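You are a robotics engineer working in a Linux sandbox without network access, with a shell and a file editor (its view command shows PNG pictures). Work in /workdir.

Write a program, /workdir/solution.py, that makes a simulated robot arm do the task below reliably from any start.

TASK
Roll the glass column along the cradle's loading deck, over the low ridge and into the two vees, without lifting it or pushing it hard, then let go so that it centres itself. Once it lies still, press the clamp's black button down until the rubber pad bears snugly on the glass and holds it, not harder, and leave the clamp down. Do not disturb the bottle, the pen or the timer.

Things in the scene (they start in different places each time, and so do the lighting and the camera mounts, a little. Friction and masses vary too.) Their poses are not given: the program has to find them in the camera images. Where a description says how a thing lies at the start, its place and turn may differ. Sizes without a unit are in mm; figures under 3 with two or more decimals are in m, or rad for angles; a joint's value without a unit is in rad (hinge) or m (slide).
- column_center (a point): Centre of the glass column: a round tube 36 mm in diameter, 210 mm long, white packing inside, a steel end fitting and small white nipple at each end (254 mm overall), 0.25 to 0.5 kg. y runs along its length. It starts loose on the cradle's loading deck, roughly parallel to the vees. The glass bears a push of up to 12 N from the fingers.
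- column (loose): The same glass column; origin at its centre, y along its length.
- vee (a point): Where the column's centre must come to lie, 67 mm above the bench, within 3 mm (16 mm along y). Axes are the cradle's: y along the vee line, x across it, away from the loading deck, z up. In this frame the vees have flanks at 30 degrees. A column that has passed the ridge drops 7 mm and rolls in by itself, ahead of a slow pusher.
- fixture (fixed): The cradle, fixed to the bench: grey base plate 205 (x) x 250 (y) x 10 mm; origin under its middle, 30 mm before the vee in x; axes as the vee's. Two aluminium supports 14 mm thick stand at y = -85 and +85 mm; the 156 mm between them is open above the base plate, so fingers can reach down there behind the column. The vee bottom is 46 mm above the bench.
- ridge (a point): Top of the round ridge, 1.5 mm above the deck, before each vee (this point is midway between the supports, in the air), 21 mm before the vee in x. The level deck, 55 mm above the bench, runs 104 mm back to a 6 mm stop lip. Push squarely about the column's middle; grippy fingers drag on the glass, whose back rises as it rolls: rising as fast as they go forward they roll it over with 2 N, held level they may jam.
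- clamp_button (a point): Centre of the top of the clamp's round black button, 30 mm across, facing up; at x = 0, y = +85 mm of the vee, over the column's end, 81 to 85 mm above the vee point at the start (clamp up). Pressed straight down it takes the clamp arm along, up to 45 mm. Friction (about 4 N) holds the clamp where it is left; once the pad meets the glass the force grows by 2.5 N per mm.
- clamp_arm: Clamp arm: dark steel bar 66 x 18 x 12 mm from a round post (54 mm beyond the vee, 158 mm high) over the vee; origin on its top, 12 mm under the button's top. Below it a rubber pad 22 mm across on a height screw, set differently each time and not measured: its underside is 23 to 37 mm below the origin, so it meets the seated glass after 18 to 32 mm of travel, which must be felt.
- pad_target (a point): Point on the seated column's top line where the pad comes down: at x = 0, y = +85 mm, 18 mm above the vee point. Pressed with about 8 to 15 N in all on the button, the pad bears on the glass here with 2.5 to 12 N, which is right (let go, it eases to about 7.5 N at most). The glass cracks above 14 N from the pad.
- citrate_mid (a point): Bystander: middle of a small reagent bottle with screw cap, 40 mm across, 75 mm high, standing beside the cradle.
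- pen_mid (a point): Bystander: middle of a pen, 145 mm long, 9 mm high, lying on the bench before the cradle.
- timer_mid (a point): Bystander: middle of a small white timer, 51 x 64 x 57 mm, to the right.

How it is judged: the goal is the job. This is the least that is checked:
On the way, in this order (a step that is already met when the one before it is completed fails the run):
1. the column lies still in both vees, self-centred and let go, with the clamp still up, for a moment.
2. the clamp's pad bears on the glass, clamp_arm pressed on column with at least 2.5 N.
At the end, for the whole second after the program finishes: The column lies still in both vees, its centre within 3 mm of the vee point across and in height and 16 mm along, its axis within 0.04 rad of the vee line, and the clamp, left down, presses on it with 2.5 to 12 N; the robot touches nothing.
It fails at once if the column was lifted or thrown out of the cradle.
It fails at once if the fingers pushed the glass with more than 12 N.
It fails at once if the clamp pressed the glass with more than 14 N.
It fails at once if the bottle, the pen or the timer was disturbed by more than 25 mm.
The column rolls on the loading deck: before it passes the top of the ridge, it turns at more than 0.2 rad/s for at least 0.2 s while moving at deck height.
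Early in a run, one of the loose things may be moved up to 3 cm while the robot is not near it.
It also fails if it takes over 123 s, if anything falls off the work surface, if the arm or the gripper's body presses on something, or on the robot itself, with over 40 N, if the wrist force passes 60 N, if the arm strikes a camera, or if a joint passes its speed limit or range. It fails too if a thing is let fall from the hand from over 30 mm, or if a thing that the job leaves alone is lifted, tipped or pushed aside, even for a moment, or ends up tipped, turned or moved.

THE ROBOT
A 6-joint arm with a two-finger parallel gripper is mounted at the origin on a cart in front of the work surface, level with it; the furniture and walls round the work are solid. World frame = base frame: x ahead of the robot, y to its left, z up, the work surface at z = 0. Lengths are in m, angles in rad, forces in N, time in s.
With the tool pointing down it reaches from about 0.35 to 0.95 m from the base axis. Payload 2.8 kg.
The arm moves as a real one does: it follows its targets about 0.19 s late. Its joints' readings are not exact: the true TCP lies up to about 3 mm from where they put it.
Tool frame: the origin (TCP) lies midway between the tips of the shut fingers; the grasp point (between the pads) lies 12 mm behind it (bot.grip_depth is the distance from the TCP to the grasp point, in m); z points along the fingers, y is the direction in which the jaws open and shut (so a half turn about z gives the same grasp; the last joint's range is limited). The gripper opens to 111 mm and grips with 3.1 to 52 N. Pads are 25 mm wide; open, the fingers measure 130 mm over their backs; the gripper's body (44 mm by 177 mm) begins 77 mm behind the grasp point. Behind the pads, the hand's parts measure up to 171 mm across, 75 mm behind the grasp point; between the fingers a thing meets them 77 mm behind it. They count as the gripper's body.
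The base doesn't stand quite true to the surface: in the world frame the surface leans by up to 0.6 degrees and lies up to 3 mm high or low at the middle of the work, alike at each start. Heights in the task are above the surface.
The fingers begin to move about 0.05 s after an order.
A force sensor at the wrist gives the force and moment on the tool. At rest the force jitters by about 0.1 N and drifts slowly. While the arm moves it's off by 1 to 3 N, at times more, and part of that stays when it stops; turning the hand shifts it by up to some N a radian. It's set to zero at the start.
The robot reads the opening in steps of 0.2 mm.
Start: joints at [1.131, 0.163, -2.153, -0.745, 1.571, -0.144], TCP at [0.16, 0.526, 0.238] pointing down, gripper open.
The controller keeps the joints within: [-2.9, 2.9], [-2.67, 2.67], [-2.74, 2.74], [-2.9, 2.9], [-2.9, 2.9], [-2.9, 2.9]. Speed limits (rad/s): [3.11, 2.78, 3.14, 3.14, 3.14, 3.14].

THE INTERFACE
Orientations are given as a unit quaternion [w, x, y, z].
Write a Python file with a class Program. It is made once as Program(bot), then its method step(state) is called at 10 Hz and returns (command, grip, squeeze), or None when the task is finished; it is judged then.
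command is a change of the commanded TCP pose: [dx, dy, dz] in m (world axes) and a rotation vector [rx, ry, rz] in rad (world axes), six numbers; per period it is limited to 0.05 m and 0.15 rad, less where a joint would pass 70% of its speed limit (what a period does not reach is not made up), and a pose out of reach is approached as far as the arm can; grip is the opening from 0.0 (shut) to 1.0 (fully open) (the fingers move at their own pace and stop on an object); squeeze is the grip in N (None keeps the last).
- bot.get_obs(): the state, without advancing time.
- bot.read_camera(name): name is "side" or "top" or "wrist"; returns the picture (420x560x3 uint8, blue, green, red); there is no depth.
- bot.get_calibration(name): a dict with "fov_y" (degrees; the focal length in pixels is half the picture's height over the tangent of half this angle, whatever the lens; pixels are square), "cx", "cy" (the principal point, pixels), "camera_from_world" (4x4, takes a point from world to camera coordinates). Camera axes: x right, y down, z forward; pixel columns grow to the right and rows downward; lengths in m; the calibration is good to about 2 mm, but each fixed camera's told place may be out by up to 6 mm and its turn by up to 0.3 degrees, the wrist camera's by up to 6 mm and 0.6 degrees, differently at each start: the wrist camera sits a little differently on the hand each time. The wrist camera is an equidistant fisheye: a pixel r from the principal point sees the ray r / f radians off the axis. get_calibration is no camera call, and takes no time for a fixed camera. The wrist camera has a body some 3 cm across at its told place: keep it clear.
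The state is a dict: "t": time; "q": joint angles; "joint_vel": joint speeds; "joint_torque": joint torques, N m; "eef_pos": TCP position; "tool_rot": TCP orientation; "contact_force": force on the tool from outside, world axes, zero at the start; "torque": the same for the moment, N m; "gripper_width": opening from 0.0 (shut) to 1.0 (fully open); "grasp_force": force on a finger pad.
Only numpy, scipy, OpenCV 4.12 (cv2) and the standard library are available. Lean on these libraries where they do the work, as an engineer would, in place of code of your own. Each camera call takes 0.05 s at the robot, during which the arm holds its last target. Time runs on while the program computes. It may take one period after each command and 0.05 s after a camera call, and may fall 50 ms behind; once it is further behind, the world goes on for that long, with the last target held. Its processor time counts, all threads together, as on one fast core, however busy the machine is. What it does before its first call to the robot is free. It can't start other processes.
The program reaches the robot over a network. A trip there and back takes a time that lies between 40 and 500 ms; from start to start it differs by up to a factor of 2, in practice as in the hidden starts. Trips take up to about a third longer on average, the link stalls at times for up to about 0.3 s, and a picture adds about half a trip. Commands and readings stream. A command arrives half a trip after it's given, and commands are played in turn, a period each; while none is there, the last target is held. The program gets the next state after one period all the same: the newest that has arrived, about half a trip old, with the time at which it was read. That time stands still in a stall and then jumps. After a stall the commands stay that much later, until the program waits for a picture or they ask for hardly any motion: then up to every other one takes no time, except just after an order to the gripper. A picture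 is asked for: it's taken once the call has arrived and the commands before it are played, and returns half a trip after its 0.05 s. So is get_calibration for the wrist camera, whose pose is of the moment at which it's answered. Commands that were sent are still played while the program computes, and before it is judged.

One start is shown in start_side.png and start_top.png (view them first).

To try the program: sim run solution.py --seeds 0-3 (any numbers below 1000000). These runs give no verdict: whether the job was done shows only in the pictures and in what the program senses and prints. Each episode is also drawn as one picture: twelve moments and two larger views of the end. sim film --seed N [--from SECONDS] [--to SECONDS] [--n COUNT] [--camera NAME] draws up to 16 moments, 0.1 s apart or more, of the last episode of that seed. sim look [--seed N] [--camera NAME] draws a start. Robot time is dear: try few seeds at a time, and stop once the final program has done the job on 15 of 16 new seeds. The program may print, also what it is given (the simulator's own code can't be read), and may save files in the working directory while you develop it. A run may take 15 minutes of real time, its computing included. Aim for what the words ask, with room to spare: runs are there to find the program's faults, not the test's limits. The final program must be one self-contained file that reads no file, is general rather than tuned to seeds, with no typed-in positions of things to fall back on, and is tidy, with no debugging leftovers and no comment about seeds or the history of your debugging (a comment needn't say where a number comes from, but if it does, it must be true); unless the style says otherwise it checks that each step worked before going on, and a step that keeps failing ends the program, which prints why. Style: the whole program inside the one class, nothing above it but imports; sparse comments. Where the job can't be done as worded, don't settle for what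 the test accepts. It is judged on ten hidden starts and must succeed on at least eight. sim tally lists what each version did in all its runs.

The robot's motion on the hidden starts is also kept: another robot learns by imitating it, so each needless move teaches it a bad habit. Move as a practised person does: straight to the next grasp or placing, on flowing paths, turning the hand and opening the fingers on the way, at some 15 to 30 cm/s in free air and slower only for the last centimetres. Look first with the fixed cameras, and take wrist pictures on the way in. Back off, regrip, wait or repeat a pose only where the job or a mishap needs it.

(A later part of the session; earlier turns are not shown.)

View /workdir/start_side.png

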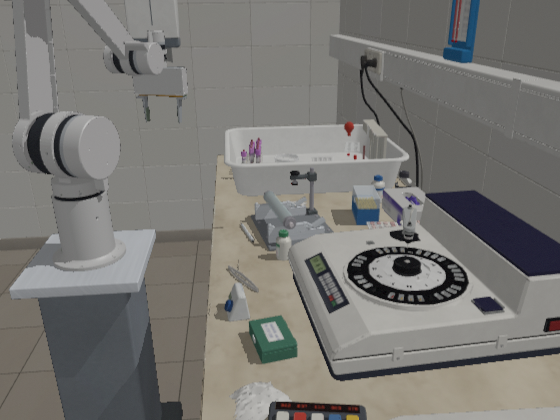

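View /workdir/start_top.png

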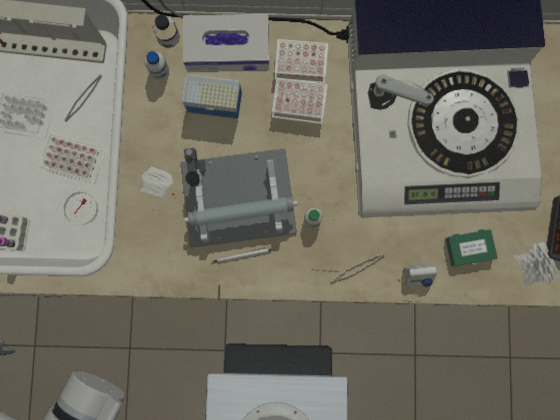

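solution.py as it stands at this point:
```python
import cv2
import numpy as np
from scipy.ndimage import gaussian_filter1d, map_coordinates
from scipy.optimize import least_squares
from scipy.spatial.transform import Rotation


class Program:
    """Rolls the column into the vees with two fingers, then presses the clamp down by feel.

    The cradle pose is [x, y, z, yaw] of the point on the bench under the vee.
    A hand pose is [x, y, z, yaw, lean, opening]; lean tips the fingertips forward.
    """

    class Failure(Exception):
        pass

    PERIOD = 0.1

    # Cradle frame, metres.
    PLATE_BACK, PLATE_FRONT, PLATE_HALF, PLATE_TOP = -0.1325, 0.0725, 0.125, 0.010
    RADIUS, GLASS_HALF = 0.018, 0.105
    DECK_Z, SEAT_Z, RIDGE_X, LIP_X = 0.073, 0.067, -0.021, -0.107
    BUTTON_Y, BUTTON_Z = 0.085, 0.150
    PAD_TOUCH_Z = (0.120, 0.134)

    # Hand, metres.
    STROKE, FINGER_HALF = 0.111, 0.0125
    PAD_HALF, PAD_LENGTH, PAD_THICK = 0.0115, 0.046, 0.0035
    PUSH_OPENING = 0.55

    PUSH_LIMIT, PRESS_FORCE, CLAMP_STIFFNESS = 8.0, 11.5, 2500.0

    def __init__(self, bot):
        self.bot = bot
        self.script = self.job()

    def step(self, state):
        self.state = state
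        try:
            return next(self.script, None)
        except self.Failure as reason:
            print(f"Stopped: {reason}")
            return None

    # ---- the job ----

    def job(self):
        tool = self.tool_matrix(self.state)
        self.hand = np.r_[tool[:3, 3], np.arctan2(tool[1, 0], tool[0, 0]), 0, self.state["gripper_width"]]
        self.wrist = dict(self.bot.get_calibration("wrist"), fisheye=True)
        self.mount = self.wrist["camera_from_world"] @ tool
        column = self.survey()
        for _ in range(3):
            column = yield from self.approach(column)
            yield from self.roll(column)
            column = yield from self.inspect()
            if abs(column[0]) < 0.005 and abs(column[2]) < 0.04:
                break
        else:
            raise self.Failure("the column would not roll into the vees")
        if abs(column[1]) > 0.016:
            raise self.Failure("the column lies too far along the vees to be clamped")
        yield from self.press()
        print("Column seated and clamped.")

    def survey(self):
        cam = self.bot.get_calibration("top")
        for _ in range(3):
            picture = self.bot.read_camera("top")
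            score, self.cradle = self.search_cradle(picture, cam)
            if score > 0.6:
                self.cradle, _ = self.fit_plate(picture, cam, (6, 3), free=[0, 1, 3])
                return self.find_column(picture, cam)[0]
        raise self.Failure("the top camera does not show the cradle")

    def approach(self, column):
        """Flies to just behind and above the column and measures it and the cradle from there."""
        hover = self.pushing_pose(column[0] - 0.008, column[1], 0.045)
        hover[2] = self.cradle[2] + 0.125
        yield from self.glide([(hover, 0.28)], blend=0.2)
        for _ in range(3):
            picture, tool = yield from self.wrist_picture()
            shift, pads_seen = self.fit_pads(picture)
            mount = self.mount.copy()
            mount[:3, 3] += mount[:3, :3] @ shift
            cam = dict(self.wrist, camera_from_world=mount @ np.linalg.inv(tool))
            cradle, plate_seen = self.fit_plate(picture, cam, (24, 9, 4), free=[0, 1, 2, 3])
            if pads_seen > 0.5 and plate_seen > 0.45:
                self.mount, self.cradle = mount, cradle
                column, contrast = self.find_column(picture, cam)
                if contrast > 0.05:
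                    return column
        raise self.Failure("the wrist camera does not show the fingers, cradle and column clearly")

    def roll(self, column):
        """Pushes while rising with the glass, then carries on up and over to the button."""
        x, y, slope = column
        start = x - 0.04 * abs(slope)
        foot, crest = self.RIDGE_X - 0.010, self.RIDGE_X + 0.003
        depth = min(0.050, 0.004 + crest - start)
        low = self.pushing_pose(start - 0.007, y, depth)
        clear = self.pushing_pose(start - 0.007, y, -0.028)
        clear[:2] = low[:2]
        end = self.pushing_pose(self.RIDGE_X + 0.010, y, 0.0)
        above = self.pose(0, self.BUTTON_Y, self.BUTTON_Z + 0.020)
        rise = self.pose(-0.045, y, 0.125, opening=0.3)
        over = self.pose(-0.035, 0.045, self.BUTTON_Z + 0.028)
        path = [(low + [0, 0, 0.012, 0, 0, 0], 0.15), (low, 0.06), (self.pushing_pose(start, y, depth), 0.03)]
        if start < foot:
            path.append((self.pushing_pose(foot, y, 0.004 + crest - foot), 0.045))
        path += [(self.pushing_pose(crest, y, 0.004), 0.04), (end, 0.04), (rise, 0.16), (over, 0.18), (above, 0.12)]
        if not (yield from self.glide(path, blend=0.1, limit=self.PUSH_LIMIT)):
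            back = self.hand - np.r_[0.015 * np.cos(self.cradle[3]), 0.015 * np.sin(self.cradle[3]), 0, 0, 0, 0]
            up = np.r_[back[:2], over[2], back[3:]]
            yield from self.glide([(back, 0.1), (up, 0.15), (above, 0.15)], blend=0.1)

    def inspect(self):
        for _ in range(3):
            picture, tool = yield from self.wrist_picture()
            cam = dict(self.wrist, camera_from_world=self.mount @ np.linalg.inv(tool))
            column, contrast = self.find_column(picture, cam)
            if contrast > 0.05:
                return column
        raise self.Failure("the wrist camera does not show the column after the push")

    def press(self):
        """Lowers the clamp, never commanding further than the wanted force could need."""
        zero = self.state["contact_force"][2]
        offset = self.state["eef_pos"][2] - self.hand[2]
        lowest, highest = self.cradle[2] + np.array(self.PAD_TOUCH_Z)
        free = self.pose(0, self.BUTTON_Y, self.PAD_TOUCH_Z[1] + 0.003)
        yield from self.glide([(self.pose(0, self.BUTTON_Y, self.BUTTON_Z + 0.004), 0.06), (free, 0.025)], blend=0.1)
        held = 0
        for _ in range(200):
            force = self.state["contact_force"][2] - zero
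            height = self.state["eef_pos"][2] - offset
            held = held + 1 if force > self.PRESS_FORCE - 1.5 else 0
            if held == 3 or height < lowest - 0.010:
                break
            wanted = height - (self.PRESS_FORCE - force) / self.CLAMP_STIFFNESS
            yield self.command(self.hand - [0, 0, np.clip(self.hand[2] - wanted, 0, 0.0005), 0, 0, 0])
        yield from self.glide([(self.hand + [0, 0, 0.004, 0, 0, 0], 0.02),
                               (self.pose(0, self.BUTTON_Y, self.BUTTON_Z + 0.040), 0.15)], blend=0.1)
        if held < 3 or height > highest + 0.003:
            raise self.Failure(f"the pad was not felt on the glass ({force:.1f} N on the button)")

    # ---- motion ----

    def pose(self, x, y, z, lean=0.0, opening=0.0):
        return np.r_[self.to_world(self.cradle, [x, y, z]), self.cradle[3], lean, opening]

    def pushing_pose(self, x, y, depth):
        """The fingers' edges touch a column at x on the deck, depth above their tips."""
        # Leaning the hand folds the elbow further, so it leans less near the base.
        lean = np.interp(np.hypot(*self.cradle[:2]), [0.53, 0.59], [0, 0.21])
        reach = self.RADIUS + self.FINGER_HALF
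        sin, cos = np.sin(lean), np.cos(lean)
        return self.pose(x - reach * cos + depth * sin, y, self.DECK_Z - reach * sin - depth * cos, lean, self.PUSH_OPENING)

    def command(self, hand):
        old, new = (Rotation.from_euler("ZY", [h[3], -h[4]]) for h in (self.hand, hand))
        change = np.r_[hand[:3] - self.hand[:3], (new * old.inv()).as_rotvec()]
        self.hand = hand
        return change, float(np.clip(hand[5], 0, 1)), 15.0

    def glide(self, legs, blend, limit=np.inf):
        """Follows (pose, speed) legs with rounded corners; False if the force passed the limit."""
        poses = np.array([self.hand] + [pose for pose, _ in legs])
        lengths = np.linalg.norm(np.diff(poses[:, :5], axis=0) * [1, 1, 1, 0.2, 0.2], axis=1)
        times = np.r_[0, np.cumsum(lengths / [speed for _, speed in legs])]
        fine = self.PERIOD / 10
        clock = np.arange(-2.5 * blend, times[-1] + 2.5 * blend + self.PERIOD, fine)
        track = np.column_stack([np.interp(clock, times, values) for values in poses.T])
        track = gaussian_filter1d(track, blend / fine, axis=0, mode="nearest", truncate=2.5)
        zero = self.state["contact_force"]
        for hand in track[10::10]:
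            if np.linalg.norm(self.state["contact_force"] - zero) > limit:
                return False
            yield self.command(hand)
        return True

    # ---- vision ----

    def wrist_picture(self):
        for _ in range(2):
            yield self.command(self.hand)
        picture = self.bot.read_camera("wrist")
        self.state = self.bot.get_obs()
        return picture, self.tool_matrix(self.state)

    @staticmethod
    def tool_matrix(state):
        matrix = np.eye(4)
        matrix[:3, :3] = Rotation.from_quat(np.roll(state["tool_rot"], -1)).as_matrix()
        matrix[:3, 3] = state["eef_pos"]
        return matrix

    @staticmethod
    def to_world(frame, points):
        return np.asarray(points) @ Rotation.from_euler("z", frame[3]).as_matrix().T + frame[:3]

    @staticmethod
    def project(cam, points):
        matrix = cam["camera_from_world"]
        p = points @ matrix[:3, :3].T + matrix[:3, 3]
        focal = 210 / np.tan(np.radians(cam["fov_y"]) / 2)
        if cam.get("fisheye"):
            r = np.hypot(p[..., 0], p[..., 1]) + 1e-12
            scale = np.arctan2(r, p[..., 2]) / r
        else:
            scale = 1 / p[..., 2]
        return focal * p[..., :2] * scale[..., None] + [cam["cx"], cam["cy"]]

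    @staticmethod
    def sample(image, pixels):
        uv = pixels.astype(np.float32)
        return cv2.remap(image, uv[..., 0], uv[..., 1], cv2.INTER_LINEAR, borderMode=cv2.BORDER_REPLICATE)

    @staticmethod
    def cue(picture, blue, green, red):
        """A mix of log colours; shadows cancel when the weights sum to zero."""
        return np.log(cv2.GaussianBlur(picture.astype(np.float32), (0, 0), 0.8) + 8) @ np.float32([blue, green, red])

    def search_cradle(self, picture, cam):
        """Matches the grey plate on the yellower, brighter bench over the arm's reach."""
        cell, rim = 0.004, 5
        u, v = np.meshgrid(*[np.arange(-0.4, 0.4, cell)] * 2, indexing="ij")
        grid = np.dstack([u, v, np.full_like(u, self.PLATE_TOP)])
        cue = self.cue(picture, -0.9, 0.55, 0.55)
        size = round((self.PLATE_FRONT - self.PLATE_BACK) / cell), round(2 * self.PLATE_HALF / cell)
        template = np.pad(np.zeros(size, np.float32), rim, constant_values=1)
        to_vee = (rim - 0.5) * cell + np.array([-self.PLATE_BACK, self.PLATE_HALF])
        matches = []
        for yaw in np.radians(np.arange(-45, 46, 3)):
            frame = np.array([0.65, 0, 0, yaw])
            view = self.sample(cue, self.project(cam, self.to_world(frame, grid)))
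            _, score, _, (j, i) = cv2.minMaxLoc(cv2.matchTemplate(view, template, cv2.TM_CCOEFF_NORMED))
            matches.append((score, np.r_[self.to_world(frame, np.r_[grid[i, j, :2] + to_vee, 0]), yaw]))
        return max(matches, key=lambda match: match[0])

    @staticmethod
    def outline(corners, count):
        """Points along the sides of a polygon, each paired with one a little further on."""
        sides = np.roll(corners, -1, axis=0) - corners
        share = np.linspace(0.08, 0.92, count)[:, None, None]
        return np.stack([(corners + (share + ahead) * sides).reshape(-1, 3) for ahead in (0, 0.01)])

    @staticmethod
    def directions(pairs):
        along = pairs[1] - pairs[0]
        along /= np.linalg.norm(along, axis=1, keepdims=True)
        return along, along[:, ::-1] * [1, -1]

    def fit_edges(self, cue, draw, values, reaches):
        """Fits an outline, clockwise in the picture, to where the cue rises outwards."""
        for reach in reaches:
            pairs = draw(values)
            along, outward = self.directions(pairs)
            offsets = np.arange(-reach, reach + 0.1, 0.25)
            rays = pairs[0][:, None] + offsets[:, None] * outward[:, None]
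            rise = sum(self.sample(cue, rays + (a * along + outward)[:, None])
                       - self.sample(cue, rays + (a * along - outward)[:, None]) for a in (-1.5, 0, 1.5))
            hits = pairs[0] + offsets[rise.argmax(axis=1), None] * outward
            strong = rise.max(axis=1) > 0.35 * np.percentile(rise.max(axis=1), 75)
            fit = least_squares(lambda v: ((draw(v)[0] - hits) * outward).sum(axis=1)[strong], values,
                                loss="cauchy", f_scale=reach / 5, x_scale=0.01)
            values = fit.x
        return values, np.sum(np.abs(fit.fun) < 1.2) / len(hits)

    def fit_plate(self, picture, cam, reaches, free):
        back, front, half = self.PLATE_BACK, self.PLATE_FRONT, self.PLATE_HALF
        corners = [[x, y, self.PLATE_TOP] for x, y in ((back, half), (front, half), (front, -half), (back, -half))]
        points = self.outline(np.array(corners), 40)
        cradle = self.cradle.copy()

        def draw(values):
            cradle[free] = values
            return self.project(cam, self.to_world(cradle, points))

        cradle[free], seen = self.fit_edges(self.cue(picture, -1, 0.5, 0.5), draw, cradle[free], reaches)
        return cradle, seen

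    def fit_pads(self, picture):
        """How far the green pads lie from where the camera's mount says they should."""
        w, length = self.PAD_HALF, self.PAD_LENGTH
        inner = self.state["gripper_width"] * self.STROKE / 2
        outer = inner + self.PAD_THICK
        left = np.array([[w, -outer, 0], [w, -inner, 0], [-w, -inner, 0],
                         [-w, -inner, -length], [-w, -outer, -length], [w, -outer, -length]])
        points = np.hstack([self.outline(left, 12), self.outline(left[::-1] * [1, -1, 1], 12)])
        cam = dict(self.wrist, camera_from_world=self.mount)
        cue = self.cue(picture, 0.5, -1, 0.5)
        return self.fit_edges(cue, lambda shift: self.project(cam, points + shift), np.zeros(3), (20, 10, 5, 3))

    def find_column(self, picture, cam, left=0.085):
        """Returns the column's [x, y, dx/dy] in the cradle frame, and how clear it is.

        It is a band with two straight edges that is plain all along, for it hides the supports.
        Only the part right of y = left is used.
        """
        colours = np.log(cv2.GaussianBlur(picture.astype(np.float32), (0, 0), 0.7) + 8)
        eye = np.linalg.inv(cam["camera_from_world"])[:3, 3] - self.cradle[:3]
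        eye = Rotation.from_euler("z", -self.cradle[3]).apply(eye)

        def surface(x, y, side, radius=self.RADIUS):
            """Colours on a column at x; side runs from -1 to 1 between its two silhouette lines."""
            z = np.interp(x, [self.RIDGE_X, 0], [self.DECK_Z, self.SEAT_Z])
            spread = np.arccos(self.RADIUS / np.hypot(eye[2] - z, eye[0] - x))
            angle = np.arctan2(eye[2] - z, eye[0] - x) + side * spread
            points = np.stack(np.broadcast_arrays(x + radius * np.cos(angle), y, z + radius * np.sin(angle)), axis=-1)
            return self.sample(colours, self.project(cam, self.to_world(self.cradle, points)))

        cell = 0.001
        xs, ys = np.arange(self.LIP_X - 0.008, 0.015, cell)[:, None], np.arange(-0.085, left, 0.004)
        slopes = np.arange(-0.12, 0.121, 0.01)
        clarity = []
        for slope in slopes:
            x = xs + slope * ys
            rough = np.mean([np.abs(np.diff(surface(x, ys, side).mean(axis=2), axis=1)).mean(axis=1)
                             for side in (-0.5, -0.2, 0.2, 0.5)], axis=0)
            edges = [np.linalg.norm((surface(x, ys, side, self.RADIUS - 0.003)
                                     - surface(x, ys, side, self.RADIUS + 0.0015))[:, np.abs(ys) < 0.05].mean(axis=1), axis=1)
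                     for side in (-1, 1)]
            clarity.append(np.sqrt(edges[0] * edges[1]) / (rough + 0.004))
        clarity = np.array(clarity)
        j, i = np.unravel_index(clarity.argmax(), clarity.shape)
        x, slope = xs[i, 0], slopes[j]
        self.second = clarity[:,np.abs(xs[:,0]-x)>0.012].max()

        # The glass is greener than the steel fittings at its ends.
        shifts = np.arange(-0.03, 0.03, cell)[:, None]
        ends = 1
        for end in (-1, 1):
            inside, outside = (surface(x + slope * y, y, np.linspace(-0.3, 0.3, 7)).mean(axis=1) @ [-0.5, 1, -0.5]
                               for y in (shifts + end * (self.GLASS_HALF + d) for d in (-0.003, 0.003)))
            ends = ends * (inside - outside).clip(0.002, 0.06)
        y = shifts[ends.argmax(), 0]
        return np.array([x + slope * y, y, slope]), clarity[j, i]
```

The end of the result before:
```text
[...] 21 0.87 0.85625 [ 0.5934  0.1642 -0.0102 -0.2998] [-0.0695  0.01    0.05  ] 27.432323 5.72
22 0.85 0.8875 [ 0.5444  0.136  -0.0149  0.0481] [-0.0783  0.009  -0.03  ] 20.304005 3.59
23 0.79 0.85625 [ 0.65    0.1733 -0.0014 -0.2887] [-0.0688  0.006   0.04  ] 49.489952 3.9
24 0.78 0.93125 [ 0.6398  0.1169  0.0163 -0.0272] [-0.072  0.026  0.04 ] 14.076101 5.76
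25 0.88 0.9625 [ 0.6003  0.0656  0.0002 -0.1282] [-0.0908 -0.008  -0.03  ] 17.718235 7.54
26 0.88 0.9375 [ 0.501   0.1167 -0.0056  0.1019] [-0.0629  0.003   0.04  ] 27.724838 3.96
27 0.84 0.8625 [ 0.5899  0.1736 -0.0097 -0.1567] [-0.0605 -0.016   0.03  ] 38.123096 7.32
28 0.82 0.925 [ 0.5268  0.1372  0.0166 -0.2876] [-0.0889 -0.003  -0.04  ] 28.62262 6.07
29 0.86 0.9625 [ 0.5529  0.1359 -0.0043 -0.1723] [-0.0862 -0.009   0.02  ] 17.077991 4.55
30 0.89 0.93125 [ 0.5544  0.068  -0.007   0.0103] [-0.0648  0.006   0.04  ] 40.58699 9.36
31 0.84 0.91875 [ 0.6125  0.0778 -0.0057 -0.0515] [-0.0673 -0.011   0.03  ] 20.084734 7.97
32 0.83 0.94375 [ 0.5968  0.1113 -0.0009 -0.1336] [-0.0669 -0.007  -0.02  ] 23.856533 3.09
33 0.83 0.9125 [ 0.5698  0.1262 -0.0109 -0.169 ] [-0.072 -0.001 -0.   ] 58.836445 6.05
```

```bash
cd /workdir; python3 - <<'E'
s=open('solution.py').read()
s=s.replace("        self.second = clarity[:,np.abs(xs[:,0]-x)>0.012].max()\n","")
s=s.replace("""                column, contrast = self.find_column(picture, cam)
                if contrast > 0.05:""","""                column, clarity = self.find_column(picture, cam)
                if clarity > 10:""")
s=s.replace("""            column, contrast = self.find_column(picture, cam)
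            if contrast > 0.05:""","""            column, clarity = self.find_column(picture, cam, left=0.045)
            if clarity > 10:""")
s=s.replace("column[0] - 0.008, column[1], 0.045","column[0] - 0.008, 0, 0.045")
s=s.replace("""        if abs(column[1]) > 0.016:
            raise self.Failure("the column lies too far along the vees to be clamped")
""","")
s=s.replace("abs(column[2]) < 0.04","abs(column[2]) < 0.06")
s=s.replace("""        clear = self.pushing_pose(start - 0.007, y, -0.028)
        clear[:2] = low[:2]
""","")
open('solution.py','w').write(s)
E
cat > tail.py <<'E'


import pickle
Base = Program
class Program(Base):
    def __init__(self, bot):
        super().__init__(bot); self.L = {'st': [], 'pics': [], 'ev': []}; np.set_printoptions(precision=4, suppress=True)
    def note(self, n, r):
        print(n, round(self.state['t'], 2), r); self.L['ev'].append((n, len(self.L['st']), r)); return r
    def fit_pads(self, p): return self.note('pads', super().fit_pads(p))
    def fit_plate(self, *a, **k): return self.note('plate', super().fit_plate(*a, **k))
    def find_column(self, p, cam, **k):
        self.L['pics'].append((p, cam, self.cradle.copy(), self.state)); return self.note('column', super().find_column(p, cam, **k))
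    def step(self, st):
        r = super().step(st)
        self.L['st'].append((st, self.hand.copy()))
        if r is None:
            self.L['cradle'] = self.cradle
            name = '/workdir/data/r_%d.pkl' % (self.L['pics'][0][0].sum() % 100000); print(name)
            pickle.dump(self.L, open(name, 'wb'))
        return r
E
cat > plot.py <<'E'
import pickle,sys,numpy as np,cv2
from scipy.spatial.transform import Rotation as R
def load(n):
    L=pickle.load(open(f'data/r_{n}.pkl','rb')); c=L['cradle']; Ri=R.from_euler('z',-c[3])
    t=np.array([s['t'] for s,h in L['st']]); p=Ri.apply([s['eef_pos']-c[:3] for s,h in L['st']])*1e3
    h=Ri.apply([h[:3]-c[:3] for s,h in L['st']])*1e3; F=Ri.apply([s['contact_force'] for s,h in L['st']])
    return L,t,p,h,F
if __name__=='__main__':
    L,t,p,h,F=load(sys.argv[1]); np.set_printoptions(precision=1,suppress=True,floatmode='fixed')
    a=[e[1] for e in L['ev'] if e[0]=='pads'][0]
    for i in range(a,len(t)): print('%.2f'%t[i],p[i],h[i],F[i])
    print('q3',min(s['q'][2] for s,_ in L['st']))
E
cat solution.py tail.py > dev.py; sim run dev.py --seeds 0-1
```

```text
seed 0: ran (21.36 s, 0.42 s of it while the program computed)
  peaks (forces smoothed over 0.04 s; joint_speed as a share of its limit): {'wrist_N': 14.29, 'joint_speed': 0.37}
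  printed:
    plate 0.0 (array([ 0.5758,  0.1706,  0.    , -0.2919]), np.float64(0.85))
    column 0.0 (array([-0.0662,  0.008 , -0.02  ]), np.float32(17.359934))
    pads 5.53 (array([-0.0036,  0.0023, -0.0025]), np.float64(0.7708333333333334))
    plate 5.53 (array([ 0.573 ,  0.1679, -0.0054, -0.2927]), np.float64(0.68125))
    column 5.53 (array([-0.0642,  0.008 , -0.02  ]), np.float32(190.07127))
    column 11.21 (array([-0.001,  0.01 , -0.   ]), np.float32(153.68294))
    Column seated and clamped.
    /workdir/data/r_70350.pkl
seed 1: ran (21.06 s, 0.39 s of it while the program computed)
  peaks (forces smoothed over 0.04 s; joint_speed as a share of its limit): {'wrist_N': 11.94, 'joint_speed': 0.4}
  printed:
    plate 0.0 (array([0.5917, 0.1401, 0.    , 0.2652]), np.float64(0.9375))
    column 0.0 (array([-0.08 , -0.002,  0.01 ]), np.float32(41.56644))
    pads 5.52 (array([-0.0026, -0.0038, -0.0019]), np.float64(0.8055555555555556))
    plate 5.52 (array([ 0.5968,  0.1296, -0.0058,  0.2666]), np.float64(0.70625))
    column 5.52 (array([-0.08 , -0.002,  0.01 ]), np.float32(45.05692))
    column 11.53 (array([ 0.   , -0.002, -0.   ]), np.float32(96.884315))
    Column seated and clamped.
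    /workdir/data/r_28833.pkl
seed 0 drawn, picture: /workdir/pics/film_7_0.png
seed 1 drawn, picture: /workdir/pics/film_7_1.png
2 run
```

```bash
cd /workdir; python3 plot.py 70350; python3 plot.py 28833
```

View /workdir/pics/film_7_0.png

```text
4.60 [-115.8   13.6  136.8] [-92.6   3.3 130.1] [ 1.2  0.4 -0.1]
5.81 [-92.6   3.7 131.0] [-92.6   3.4 127.6] [ 0.2 -0.1 -0.1]
5.87 [-92.6   3.7 131.1] [-92.5   3.8 120.1] [ 0.2 -0.4  0.2]
5.92 [-92.6   3.7 131.0] [-92.4   4.3 107.6] [ 0.3 -0.3  0.1]
6.03 [-92.6   3.7 131.0] [-92.2   5.0  93.0] [ 0.3 -0.4  0.1]
6.19 [-92.6   3.7 131.0] [-92.0   5.7  78.0] [ 0.2 -0.5 -0.2]
6.25 [-92.6   3.7 131.0] [-91.8   6.4  63.0] [ 0.2 -0.4  0.1]
6.41 [-92.6   3.7 130.8] [-91.6   7.1  48.4] [ 0.1 -0.5 -0.2]
6.51 [-92.2   3.9 130.3] [-91.5   7.6  35.6] [-0.5 -1.0  0.2]
6.52 [-92.2   4.0 130.2] [-91.3   7.9  26.4] [-0.2 -1.1  0.1]
6.62 [-91.9   4.2 126.5] [-90.5   8.0  20.9] [ 0.1 -0.1  0.4]
6.81 [-91.3   4.5 114.0] [-88.7   8.0  18.5] [ 0.9 -1.2  0.4]
6.93 [-90.6   5.0  98.1] [-86.0   8.0  18.4] [ 0.2 -0.2  1.4]
6.98 [-90.5   4.9  90.5] [-83.1   8.0  20.0] [ 0.7 -0.2  0.9]
7.06 [-90.0   5.1  79.3] [-80.2   8.0  22.8] [ 0.3 -1.1  1.3]
7.23 [-89.9   5.2  52.6] [-77.3   8.0  26.2] [-0.1  1.1 -0.4]
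7.33 [-90.0   5.2  40.2] [-74.4   8.0  29.6] [ 1.2  0.3 -0.1]
7.42 [-90.1   5.1  29.3] [-71.5   8.0  33.1] [-0.6 -0.1 -0.0]
7.48 [-90.0   5.2  24.6] [-68.6   8.0  36.5] [ 0.3  0.2 -0.4]
7.58 [-89.1   5.8  20.3] [-65.7   8.0  40.0] [ 0.9 -0.1 -0.6]
7.71 [-86.4   7.5  19.8] [-62.8   8.0  43.4] [0.0 0.3 0.1]
7.82 [-84.1   9.0  20.8] [-60.0   8.0  46.8] [ 0.5  0.3 -0.1]
7.92 [-83.7   9.2  20.0] [-57.2   8.0  50.2] [-0.1  0.4 -0.0]
8.04 [-80.7   9.4  23.3] [-54.6   8.0  53.4] [-0.0 -0.1 -0.5]
8.09 [-78.7   9.4  25.8] [-52.0   8.0  56.5] [-0.1  0.1  0.4]
8.19 [-74.8   8.9  30.2] [-49.5   8.0  59.5] [0.0 0.3 0.4]
8.32 [-70.8   8.7  34.8] [-46.7   8.0  62.4] [ 0.2 -0.7  0.2]
8.41 [-68.2   8.5  37.7] [-44.0   8.0  65.9] [ 0.1 -0.7  0.2]
8.50 [-65.6   8.4  40.6] [-42.3   8.0  72.2] [ 0.4 -0.1 -0.1]
8.62 [-62.2   8.4  44.6] [-42.1   8.0  82.3] [ 0.7 -1.5 -0.6]
8.72 [-59.4   8.4  48.0] [-42.8   8.0  94.8] [ 0.6 -0.6  0.8]
8.75 [-58.5   8.4  49.1] [-43.6   8.4 107.8] [1.0 0.1 0.1]
8.85 [-56.0   8.4  52.2] [-43.8  10.5 121.1] [-1.7 -0.3 -1.8]
9.03 [-51.3   8.5  58.0] [-42.6  16.2 135.0] [-1.1 -1.2  1.9]
9.13 [-48.5   8.4  61.0] [-40.3  25.1 149.3] [ 0.6 -0.6  0.4]
9.21 [-46.6   8.3  63.0] [-37.3  35.1 162.6] [-0.1 -1.4 -0.6]
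9.31 [-44.9   8.1  66.0] [-32.9  44.8 171.9] [ 0.4 -1.1 -0.6]
9.43 [-43.9   7.8  73.4] [-26.6  54.1 175.0] [0.1 0.3 0.5]
9.53 [-43.4   8.1  83.1] [-19.1  63.2 174.3] [ 0.1  0.0 -1.0]
9.62 [-42.9   8.8  96.6] [-11.5  71.9 172.6] [2.6 0.1 0.7]
9.72 [-42.4  10.0 109.9] [ -5.1  79.2 171.2] [-0.7 -1.3 -1.2]
9.82 [-41.6  13.2 124.5] [ -1.3  83.5 170.3] [ 0.6 -0.0 -1.0]
9.92 [-38.6  17.1 138.7] [ -0.1  84.8 170.0] [-0.2  0.2 -1.3]
10.03 [-34.7  24.0 153.5] [  0.0  85.0 170.0] [-0.5  1.3 -2.1]
10.12 [-31.1  33.2 165.4] [  0.0  85.0 170.0] [ 0.5  0.5 -1.0]
10.17 [-29.2  37.2 169.3] [  0.0  85.0 170.0] [-1.0  0.8 -0.2]
10.27 [-23.5  46.7 177.2] [  0.0  85.0 169.9] [-1.1 -1.2 -0.6]
11.31 [  0.1  85.3 170.7] [  0.0  85.0 168.9] [ 0.1 -0.7 -0.4]
11.41 [  0.0  85.4 170.6] [  0.0  85.0 165.9] [ 0.4 -0.7 -0.3]
11.57 [  0.0  85.5 170.7] [  0.0  85.0 161.0] [ 0.1 -0.6 -0.3]
11.70 [ -0.0  85.5 170.6] [  0.0  85.0 156.1] [ 0.1 -0.6 -0.5]
11.80 [ -0.0  85.5 170.6] [  0.0  85.0 152.3] [ 0.3 -0.4 -0.2]
11.90 [ -0.0  85.5 170.6] [  0.0  85.0 149.4] [ 0.4 -0.5 -0.4]
11.98 [ -0.0  85.5 170.5] [  0.0  85.0 146.9] [ 0.4 -0.4 -0.2]
12.07 [ -0.1  85.4 170.2] [  0.0  85.0 144.4] [ 0.6 -0.6 -0.3]
12.16 [ -0.3  85.3 168.9] [  0.0  85.0 141.9] [ 0.4 -0.1 -0.4]
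12.26 [ -0.2  85.5 166.5] [  0.0  85.0 139.6] [-0.1  0.4  0.1]
12.36 [  1.3  86.4 164.4] [  0.0  85.0 137.9] [ 0.5  0.3 -0.4]
12.42 [  2.0  86.8 162.8] [  0.0  85.0 137.2] [-0.6  0.2  0.3]
12.52 [  1.5  86.4 158.1] [  0.0  85.0 137.0] [ 0.1  0.7 -0.3]
12.68 [  0.8  86.1 152.1] [  0.0  85.0 137.0] [-0.5 -1.2  4.2]
12.81 [  0.8  86.0 148.8] [  0.0  85.0 137.0] [1.0 0.5 4.6]
12.88 [  0.7  86.0 146.9] [  0.0  85.0 137.0] [1.6 0.4 4.8]
12.98 [  0.7  86.0 144.3] [  0.0  85.0 137.0] [3.7 0.7 5.0]
13.09 [  0.7  85.9 141.8] [  0.0  85.0 137.0] [4.7 2.3 4.6]
13.19 [  0.4  85.7 139.7] [  0.0  85.0 136.5] [4.4 2.2 4.6]
13.29 [  0.2  85.6 138.4] [  0.0  85.0 136.0] [4.2 1.7 4.0]
13.38 [  0.1  85.5 137.9] [  0.0  85.0 135.5] [4.1 1.7 4.1]
13.48 [  0.1  85.6 137.8] [  0.0  85.0 135.0] [3.7 1.8 4.3]
13.59 [  0.1  85.5 137.8] [  0.0  85.0 134.5] [4.0 1.8 4.1]
13.70 [  0.1  85.6 137.8] [  0.0  85.0 134.1] [4.3 1.9 4.1]
13.80 [  0.1  85.5 137.9] [  0.0  85.0 134.1] [4.1 1.8 4.1]
13.90 [  0.1  85.5 137.8] [  0.0  85.0 134.1] [4.3 1.9 4.5]
13.97 [ -0.0  85.5 137.5] [  0.0  85.0 134.1] [3.3 1.6 5.3]
14.07 [  0.0  85.5 136.8] [  0.0  85.0 133.6] [2.0 0.7 4.7]
14.17 [ -0.0  85.5 136.2] [  0.0  85.0 133.1] [4.1 2.4 4.7]
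14.27 [ -0.0  85.5 135.8] [  0.0  85.0 132.6] [3.4 2.4 4.6]
14.39 [ -0.0  85.5 135.3] [  0.0  85.0 132.1] [3.5 2.7 4.4]
14.50 [ -0.0  85.5 134.8] [  0.0  85.0 131.6] [3.7 3.0 4.5]
14.60 [ -0.0  85.5 134.7] [  0.0  85.0 131.1] [3.7 3.0 4.5]
14.68 [  0.0  85.5 134.7] [  0.0  85.0 131.0] [3.7 2.7 4.2]
14.76 [ -0.0  85.4 134.6] [  0.0  85.0 130.9] [2.8 3.1 4.3]
14.83 [ -0.1  85.4 134.6] [  0.0  85.0 130.9] [2.8 2.8 4.3]
14.99 [ -0.1  85.4 134.1] [  0.0  85.0 130.5] [2.3 2.1 4.5]
15.08 [ -0.1  85.4 133.3] [  0.0  85.0 130.0] [2.1 2.5 4.6]
15.17 [ -0.1  85.4 132.8] [  0.0  85.0 129.5] [1.4 3.1 4.6]
15.28 [ -0.1  85.4 132.4] [  0.0  85.0 129.0] [1.8 2.7 4.4]
15.38 [ -0.1  85.4 132.0] [  0.0  85.0 128.5] [1.7 2.4 4.5]
15.49 [ -0.1  85.4 131.5] [  0.0  85.0 128.0] [1.3 2.4 4.4]
15.59 [ -0.1  85.4 131.3] [  0.0  85.0 127.8] [1.1 2.1 4.6]
15.69 [ -0.1  85.4 131.2] [  0.0  85.0 127.5] [0.9 1.9 4.2]
15.80 [ -0.0  85.4 130.9] [  0.0  85.0 127.2] [0.7 2.2 4.3]
15.91 [ -0.1  85.4 130.2] [  0.0  85.0 126.7] [0.4 2.4 4.1]
16.01 [ -0.1  85.4 129.7] [  0.0  85.0 126.2] [0.2 2.1 4.6]
16.06 [ -0.1  85.4 129.4] [  0.0  85.0 125.8] [0.7 1.9 4.3]
16.16 [ -0.1  85.4 129.1] [  0.0  85.0 125.4] [0.2 2.0 4.3]
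16.28 [ -0.1  85.4 128.7] [  0.0  85.0 124.9] [-0.2  1.6  4.2]
16.38 [ -0.0  85.3 128.4] [  0.0  85.0 124.8] [-0.5  1.3  4.6]
16.48 [ -0.1  85.3 128.1] [  0.0  85.0 124.4] [-0.3  1.2  4.3]
16.60 [ -0.1  85.4 127.7] [  0.0  85.0 124.1] [-0.7  1.0  4.6]
16.69 [ -0.1  85.4 127.3] [  0.0  85.0 123.6] [-1.3  1.3  4.3]
16.79 [ -0.0  85.4 126.9] [  0.0  85.0 123.1] [-1.0  0.8  3.9]
16.90 [ -0.0  85.4 126.4] [  0.0  85.0 122.7] [-1.2  1.9  4.4]
16.98 [ -0.1  85.3 126.0] [  0.0  85.0 122.4] [-1.4  1.6  4.6]
17.08 [ -0.1  85.4 125.6] [  0.0  85.0 122.1] [-1.6  1.3  4.8]
17.18 [ -0.1  85.4 125.4] [  0.0  85.0 121.8] [-2.0  1.4  4.5]
17.27 [ -0.0  85.3 125.1] [  0.0  85.0 121.4] [-2.1  1.2  4.3]
17.39 [ -0.0  85.4 124.7] [  0.0  85.0 121.3] [-2.4  0.4  4.9]
17.49 [ -0.0  85.4 124.4] [  0.0  85.0 121.1] [-3.3 -0.1  5.4]
17.59 [ -0.0  85.4 123.9] [  0.0  85.0 121.0] [-4.1 -0.3  6.2]
17.68 [  0.0  85.4 123.6] [  0.0  85.0 121.0] [-5.1 -0.8  7.1]
17.78 [ -0.0  85.4 123.3] [  0.0  85.0 121.0] [-5.4 -1.3  7.9]
17.78 [ -0.0  85.4 123.3] [  0.0  85.0 121.0] [-5.4 -1.3  7.9]
17.88 [ -0.0  85.4 123.0] [  0.0  85.0 121.0] [-5.7 -1.3  8.3]
18.00 [ -0.0  85.4 122.7] [  0.0  85.0 121.0] [-6.4 -1.6  9.5]
18.20 [ -0.0  85.4 122.2] [  0.0  85.0 120.9] [-7.1 -2.5 10.5]
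18.26 [ -0.0  85.4 122.1] [  0.0  85.0 121.0] [-7.2 -2.6 11.0]
18.36 [  0.0  85.4 122.0] [  0.0  85.0 121.3] [-7.4 -2.7 11.3]
18.48 [  0.0  85.4 121.9] [  0.0  85.0 122.6] [-7.4 -2.9 11.4]
18.57 [ -0.0  85.4 121.9] [  0.0  85.0 126.4] [-7.5 -2.9 11.6]
18.68 [ -0.0  85.4 121.8] [  0.0  85.0 134.9] [-7.4 -2.9 11.5]
18.77 [ -0.0  85.4 121.8] [  0.0  85.0 147.7] [-7.7 -3.0 11.4]
18.87 [ -0.0  85.4 121.8] [  0.0  85.0 162.3] [-7.5 -2.9 11.6]
19.01 [  0.0  85.4 121.8] [  0.0  85.0 175.9] [-7.6 -3.0 11.3]
19.10 [ -0.0  85.4 121.8] [  0.0  85.0 185.3] [-7.4 -2.9 11.5]
19.20 [  0.0  85.4 121.8] [  0.0  85.0 189.2] [-7.3 -3.1 11.5]
19.30 [  0.0  85.4 121.8] [  0.0  85.0 190.0] [-7.7 -3.0 11.6]
19.37 [ -0.1  85.3 121.9] [  0.0  85.0 190.0] [-1.7  1.0  2.7]
19.46 [ -1.9  83.7 122.8] [  0.0  85.0 190.0] [-0.2 -0.1 -1.0]
q3 -2.520179503143967
4.63 [-124.4   37.5  138.9] [-110.6   11.5  130.4] [ 2.1 -0.6 -0.1]
5.69 [-110.4   11.9  131.4] [-110.5   11.2  128.0] [-0.4  0.3  0.3]
5.77 [-110.3   11.9  131.4] [-110.2   10.2  120.6] [-0.5  0.6  0.2]
5.98 [-110.3   11.9  131.4] [-109.8    8.5  108.1] [-0.4  0.4  0.4]
6.08 [-110.3   11.9  131.4] [-109.2    6.6   93.6] [-0.3  0.3  0.4]
6.18 [-110.3   11.9  131.4] [-108.7    4.6   78.8] [-0.3  0.3  0.4]
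6.30 [-110.3   11.9  131.4] [-108.1    2.6   63.9] [-0.3  0.3  0.2]
6.38 [-110.4   11.9  131.3] [-107.6    0.7   49.4] [-0.6  0.7  0.4]
6.47 [-110.1   11.8  131.2] [-107.1   -0.9   36.5] [-0.3  0.5  0.2]
6.59 [-109.5   11.3  128.3] [-106.8   -1.7   26.9] [-0.3  0.3  0.3]
6.69 [-109.5   10.4  122.2] [-106.1   -2.0   21.2] [-1.5 -0.4  1.4]
6.79 [-108.4    8.9  113.2] [-104.3   -2.0   18.6] [-0.9  0.5 -0.7]
6.89 [-108.0    7.2   99.9] [-101.6   -2.0   18.2] [-0.2 -0.9 -0.4]
6.99 [-107.9    5.4   84.7] [-98.4  -2.0  19.4] [-4.1  1.0  7.3]
7.10 [-107.7    3.4   68.2] [-94.9  -2.0  21.5] [-0.8  1.1  0.5]
7.20 [-107.4    1.5   53.5] [-91.3  -2.0  24.2] [-1.1  1.0 -0.8]
7.28 [-107.5    0.3   42.0] [-87.8  -2.0  26.9] [-0.5 -1.6 -0.8]
7.38 [-107.6   -0.7   30.7] [-84.2  -2.0  29.6] [-1.3 -0.1  0.0]
7.49 [-107.2   -1.2   22.4] [-80.6  -2.0  32.3] [-0.4 -0.2  0.3]
7.58 [-105.7   -1.6   19.6] [-77.0  -2.0  35.1] [-0.7  0.2 -0.0]
7.64 [-104.0   -2.1   19.4] [-73.4  -2.0  37.8] [-1.0  0.1 -0.1]
7.74 [-100.3   -3.0   20.5] [-69.8  -2.0  40.5] [-0.5 -0.4  2.1]
7.88 [-97.8  -3.6  19.2] [-66.2  -2.0  43.2] [-0.2  0.3 -0.5]
7.98 [-95.1  -4.2  21.5] [-62.7  -2.0  45.9] [-0.5 -0.2  0.8]
8.08 [-91.9  -3.5  24.1] [-59.3  -2.0  48.7] [-0.9  0.5  0.4]
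8.20 [-87.5  -2.4  27.6] [-56.2  -2.0  51.6] [ 0.1  1.2 -0.7]
8.30 [-83.9  -1.8  30.4] [-53.5  -2.0  54.7] [-0.9  1.1  0.8]
8.40 [-80.4  -1.7  33.0] [-51.0  -2.0  57.8] [-0.3 -0.1  0.6]
8.47 [-78.1  -1.6  34.7] [-48.3  -2.0  60.7] [-0.2  0.1 -0.6]
8.57 [-74.6  -1.6  37.3] [-45.5  -2.0  63.7] [-0.7  0.4 -0.4]
8.70 [-69.8  -1.6  40.9] [-43.1  -2.0  68.0] [-0.6  0.1 -0.5]
8.79 [-66.5  -1.7  43.4] [-42.1  -2.0  76.0] [-0.0  0.2 -0.3]
8.86 [-64.2  -1.6  45.1] [-42.4  -2.0  87.4] [-0.9 -0.5  0.4]
8.96 [-60.8  -1.7  47.9] [-43.2  -1.9 100.2] [-0.9  0.4 -0.3]
9.06 [-57.6  -1.7  50.8] [-43.8  -1.0 113.2] [ 0.3 -0.4 -0.6]
9.17 [-54.6  -1.7  53.9] [-43.6   3.1 126.3] [-2.1 -0.3 -0.2]
9.27 [-52.0  -1.7  56.9] [-42.1  11.6 139.5] [-2.0  0.5  0.3]
9.39 [-48.5  -1.6  60.8] [-39.7  22.7 152.7] [-1.5  0.3 -0.4]
9.50 [-45.9  -1.7  63.7] [-36.7  34.2 164.7] [-0.4  0.1 -0.7]
9.60 [-44.6  -1.5  66.8] [-32.4  45.0 172.7] [-0.5  1.0  0.1]
9.67 [-44.1  -1.5  70.5] [-26.0  54.7 175.1] [ 0.2 -0.4 -0.7]
9.77 [-43.4  -1.6  79.8] [-18.5  63.8 174.2] [-0.1  0.1  0.8]
9.88 [-42.6  -1.6  94.1] [-10.9  72.5 172.5] [ 0.2 -0.5  0.9]
9.97 [-42.0  -0.7 108.7] [ -4.7  79.6 171.1] [-0.5  0.4 -0.7]
10.08 [-41.4   3.1 124.1] [ -1.2  83.7 170.3] [ 1.6 -0.8 -0.1]
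10.18 [-40.5   9.5 136.4] [ -0.1  84.9 170.0] [0.3 0.7 1.0]
10.26 [-39.3  17.4 147.1] [  0.0  85.0 170.0] [ 0.8 -1.1  1.8]
10.37 [-36.6  29.0 160.2] [  0.0  85.0 170.0] [-0.0 -0.7  1.0]
10.47 [-32.6  39.8 170.1] [  0.0  85.0 170.0] [-0.1 -0.4  0.5]
10.57 [-26.5  50.8 176.2] [  0.0  85.0 169.9] [-0.3  0.4 -0.9]
11.70 [  0.4  85.3 171.0] [  0.0  85.0 168.9] [-0.5 -0.2 -0.3]
11.83 [  0.2  85.3 170.3] [  0.0  85.0 165.9] [-0.3 -0.1  0.0]
11.90 [  0.2  85.3 170.2] [  0.0  85.0 161.0] [-0.3  0.0 -0.1]
11.97 [  0.2  85.3 170.2] [  0.0  85.0 156.1] [-0.2 -0.3 -0.1]
12.07 [  0.2  85.3 170.3] [  0.0  85.0 152.3] [-0.3 -0.5 -0.2]
12.21 [  0.2  85.3 170.3] [  0.0  85.0 149.4] [-0.4  0.0 -0.1]
12.31 [  0.2  85.3 170.3] [  0.0  85.0 146.9] [-0.3 -0.0 -0.2]
12.41 [  0.2  85.4 170.2] [  0.0  85.0 144.4] [-0.4 -0.2 -0.0]
12.51 [  0.0  85.4 169.4] [  0.0  85.0 141.9] [-0.6  0.3  1.1]
12.60 [ -0.2  85.3 167.0] [  0.0  85.0 139.6] [-0.4  0.6  0.2]
12.70 [  1.9  85.3 164.9] [  0.0  85.0 137.9] [-0.6  0.2  1.6]
12.82 [  2.5  85.2 159.5] [  0.0  85.0 137.2] [-0.1  0.2  0.6]
12.93 [  1.1  85.3 154.6] [  0.0  85.0 137.0] [ 0.6 -0.1  0.6]
13.00 [  0.7  85.3 152.8] [  0.0  85.0 137.0] [-0.3 -0.5  0.4]
13.10 [  0.8  85.3 151.6] [  0.0  85.0 137.0] [-4.2  0.5  4.8]
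13.24 [  0.8  85.3 148.6] [  0.0  85.0 137.0] [-2.8  0.1  4.9]
13.32 [  0.7  85.3 146.7] [  0.0  85.0 137.0] [-1.9  0.6  4.7]
13.42 [  0.7  85.3 144.0] [  0.0  85.0 137.0] [-1.9  0.6  4.5]
13.53 [  0.7  85.3 141.4] [  0.0  85.0 137.0] [-0.4  0.8  4.1]
13.62 [  0.7  85.3 139.6] [  0.0  85.0 136.5] [0.8 0.5 4.5]
13.72 [  0.6  85.3 138.5] [  0.0  85.0 136.0] [1.3 0.7 4.1]
13.80 [  0.6  85.3 138.1] [  0.0  85.0 135.5] [1.8 0.6 4.2]
13.90 [  0.6  85.3 138.0] [  0.0  85.0 135.0] [2.1 0.9 4.1]
13.99 [  0.6  85.3 138.1] [  0.0  85.0 134.5] [2.8 0.7 4.1]
14.09 [  0.6  85.3 138.1] [  0.0  85.0 134.1] [2.7 0.7 4.3]
14.17 [  0.6  85.3 138.0] [  0.0  85.0 134.0] [3.3 0.6 4.3]
14.27 [  0.6  85.3 138.0] [  0.0  85.0 134.0] [3.6 0.7 4.2]
14.44 [  0.6  85.3 137.7] [  0.0  85.0 133.5] [2.0 1.0 3.8]
14.54 [  0.6  85.3 136.9] [  0.0  85.0 133.0] [2.6 0.9 4.4]
14.64 [  0.4  85.3 136.2] [  0.0  85.0 132.5] [4.6 0.6 4.6]
14.73 [  0.3  85.3 135.8] [  0.0  85.0 132.0] [4.4 0.5 4.5]
14.83 [  0.3  85.2 135.3] [  0.0  85.0 131.5] [4.6 0.2 4.5]
14.83 [  0.3  85.2 135.3] [  0.0  85.0 131.5] [4.6 0.2 4.5]
14.91 [  0.3  85.3 135.0] [  0.0  85.0 131.2] [4.5 0.2 4.6]
15.12 [  0.3  85.3 134.7] [  0.0  85.0 130.8] [4.1 0.3 4.4]
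15.19 [  0.3  85.3 134.5] [  0.0  85.0 130.6] [4.0 0.0 4.2]
15.29 [  0.3  85.3 134.1] [  0.0  85.0 130.2] [4.1 0.2 4.3]
15.43 [  0.3  85.3 133.3] [  0.0  85.0 129.7] [ 4.3 -0.1  4.9]
15.53 [  0.3  85.3 132.9] [  0.0  85.0 129.2] [4.4 0.1 4.4]
15.60 [  0.3  85.3 132.6] [  0.0  85.0 128.7] [ 4.2 -0.2  4.2]
15.70 [  0.3  85.3 132.2] [  0.0  85.0 128.2] [ 4.3 -0.4  4.0]
15.80 [  0.3  85.3 132.1] [  0.0  85.0 128.1] [ 4.4 -0.1  4.0]
15.94 [  0.3  85.3 131.9] [  0.0  85.0 128.0] [ 4.2 -0.2  4.4]
16.04 [  0.3  85.3 131.5] [  0.0  85.0 127.5] [ 3.8 -0.1  4.1]
16.07 [  0.3  85.3 131.4] [  0.0  85.0 127.4] [ 3.8 -0.2  4.2]
16.18 [  0.3  85.3 131.1] [  0.0  85.0 127.2] [ 3.7 -0.0  4.5]
16.32 [  0.3  85.2 130.4] [  0.0  85.0 126.7] [4.1 0.0 4.6]
16.40 [  0.3  85.3 130.0] [  0.0  85.0 126.2] [ 4.0 -0.3  4.5]
16.50 [  0.3  85.3 129.6] [  0.0  85.0 125.7] [ 3.8 -0.3  4.4]
16.60 [  0.3  85.3 129.0] [  0.0  85.0 125.2] [ 3.9 -0.1  4.3]
16.70 [  0.3  85.3 128.7] [  0.0  85.0 124.8] [ 3.7 -0.0  4.6]
16.81 [  0.2  85.3 128.3] [  0.0  85.0 124.5] [3.8 0.1 4.6]
16.93 [  0.3  85.3 128.0] [  0.0  85.0 124.2] [ 3.8 -0.2  4.5]
17.02 [  0.2  85.2 127.8] [  0.0  85.0 124.0] [ 3.3 -0.1  4.6]
17.13 [  0.3  85.3 127.5] [  0.0  85.0 123.9] [2.7 0.0 5.2]
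17.23 [  0.3  85.3 127.0] [  0.0  85.0 123.8] [ 2.3 -0.2  6.3]
17.32 [  0.3  85.3 126.6] [  0.0  85.0 123.7] [ 1.6 -0.3  7.0]
17.42 [  0.3  85.3 126.2] [  0.0  85.0 123.6] [ 0.7 -0.1  7.8]
17.52 [  0.3  85.3 125.8] [  0.0  85.0 123.6] [ 0.3 -0.3  8.7]
17.62 [  0.3  85.3 125.5] [  0.0  85.0 123.6] [-0.7 -0.0  9.7]
17.73 [  0.3  85.2 125.2] [  0.0  85.0 123.6] [-1.0  0.3 10.2]
17.83 [  0.3  85.2 125.1] [  0.0  85.0 123.6] [-1.5  0.1 10.7]
17.93 [  0.3  85.2 125.0] [  0.0  85.0 123.7] [-1.6  0.3 10.9]
17.98 [  0.3  85.2 124.8] [  0.0  85.0 124.0] [-1.9 -0.0 11.0]
18.08 [  0.3  85.3 124.8] [  0.0  85.0 125.3] [-2.0 -0.2 11.5]
18.19 [  0.3  85.3 124.6] [  0.0  85.0 129.1] [-2.4 -0.2 12.0]
18.34 [  0.3  85.3 124.6] [  0.0  85.0 137.5] [-2.3 -0.1 12.0]
18.44 [  0.3  85.3 124.5] [  0.0  85.0 150.4] [-2.5 -0.1 12.2]
18.53 [  0.3  85.3 124.6] [  0.0  85.0 164.9] [-2.4 -0.2 12.1]
18.64 [  0.3  85.3 124.6] [  0.0  85.0 178.0] [-2.4 -0.3 12.0]
18.74 [  0.3  85.2 124.6] [  0.0  85.0 186.4] [-2.5 -0.0 11.9]
18.84 [  0.3  85.2 124.6] [  0.0  85.0 189.5] [-2.6 -0.1 11.8]
18.94 [  0.3  85.3 124.6] [  0.0  85.0 190.0] [-2.5 -0.3 11.9]
19.04 [ -0.1  85.3 124.6] [  0.0  85.0 190.0] [ 3.7 -0.3  3.9]
19.14 [ -3.5  85.4 126.0] [  0.0  85.0 190.0] [-0.6 -0.9 -1.5]
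q3 -2.6234490086344304
```

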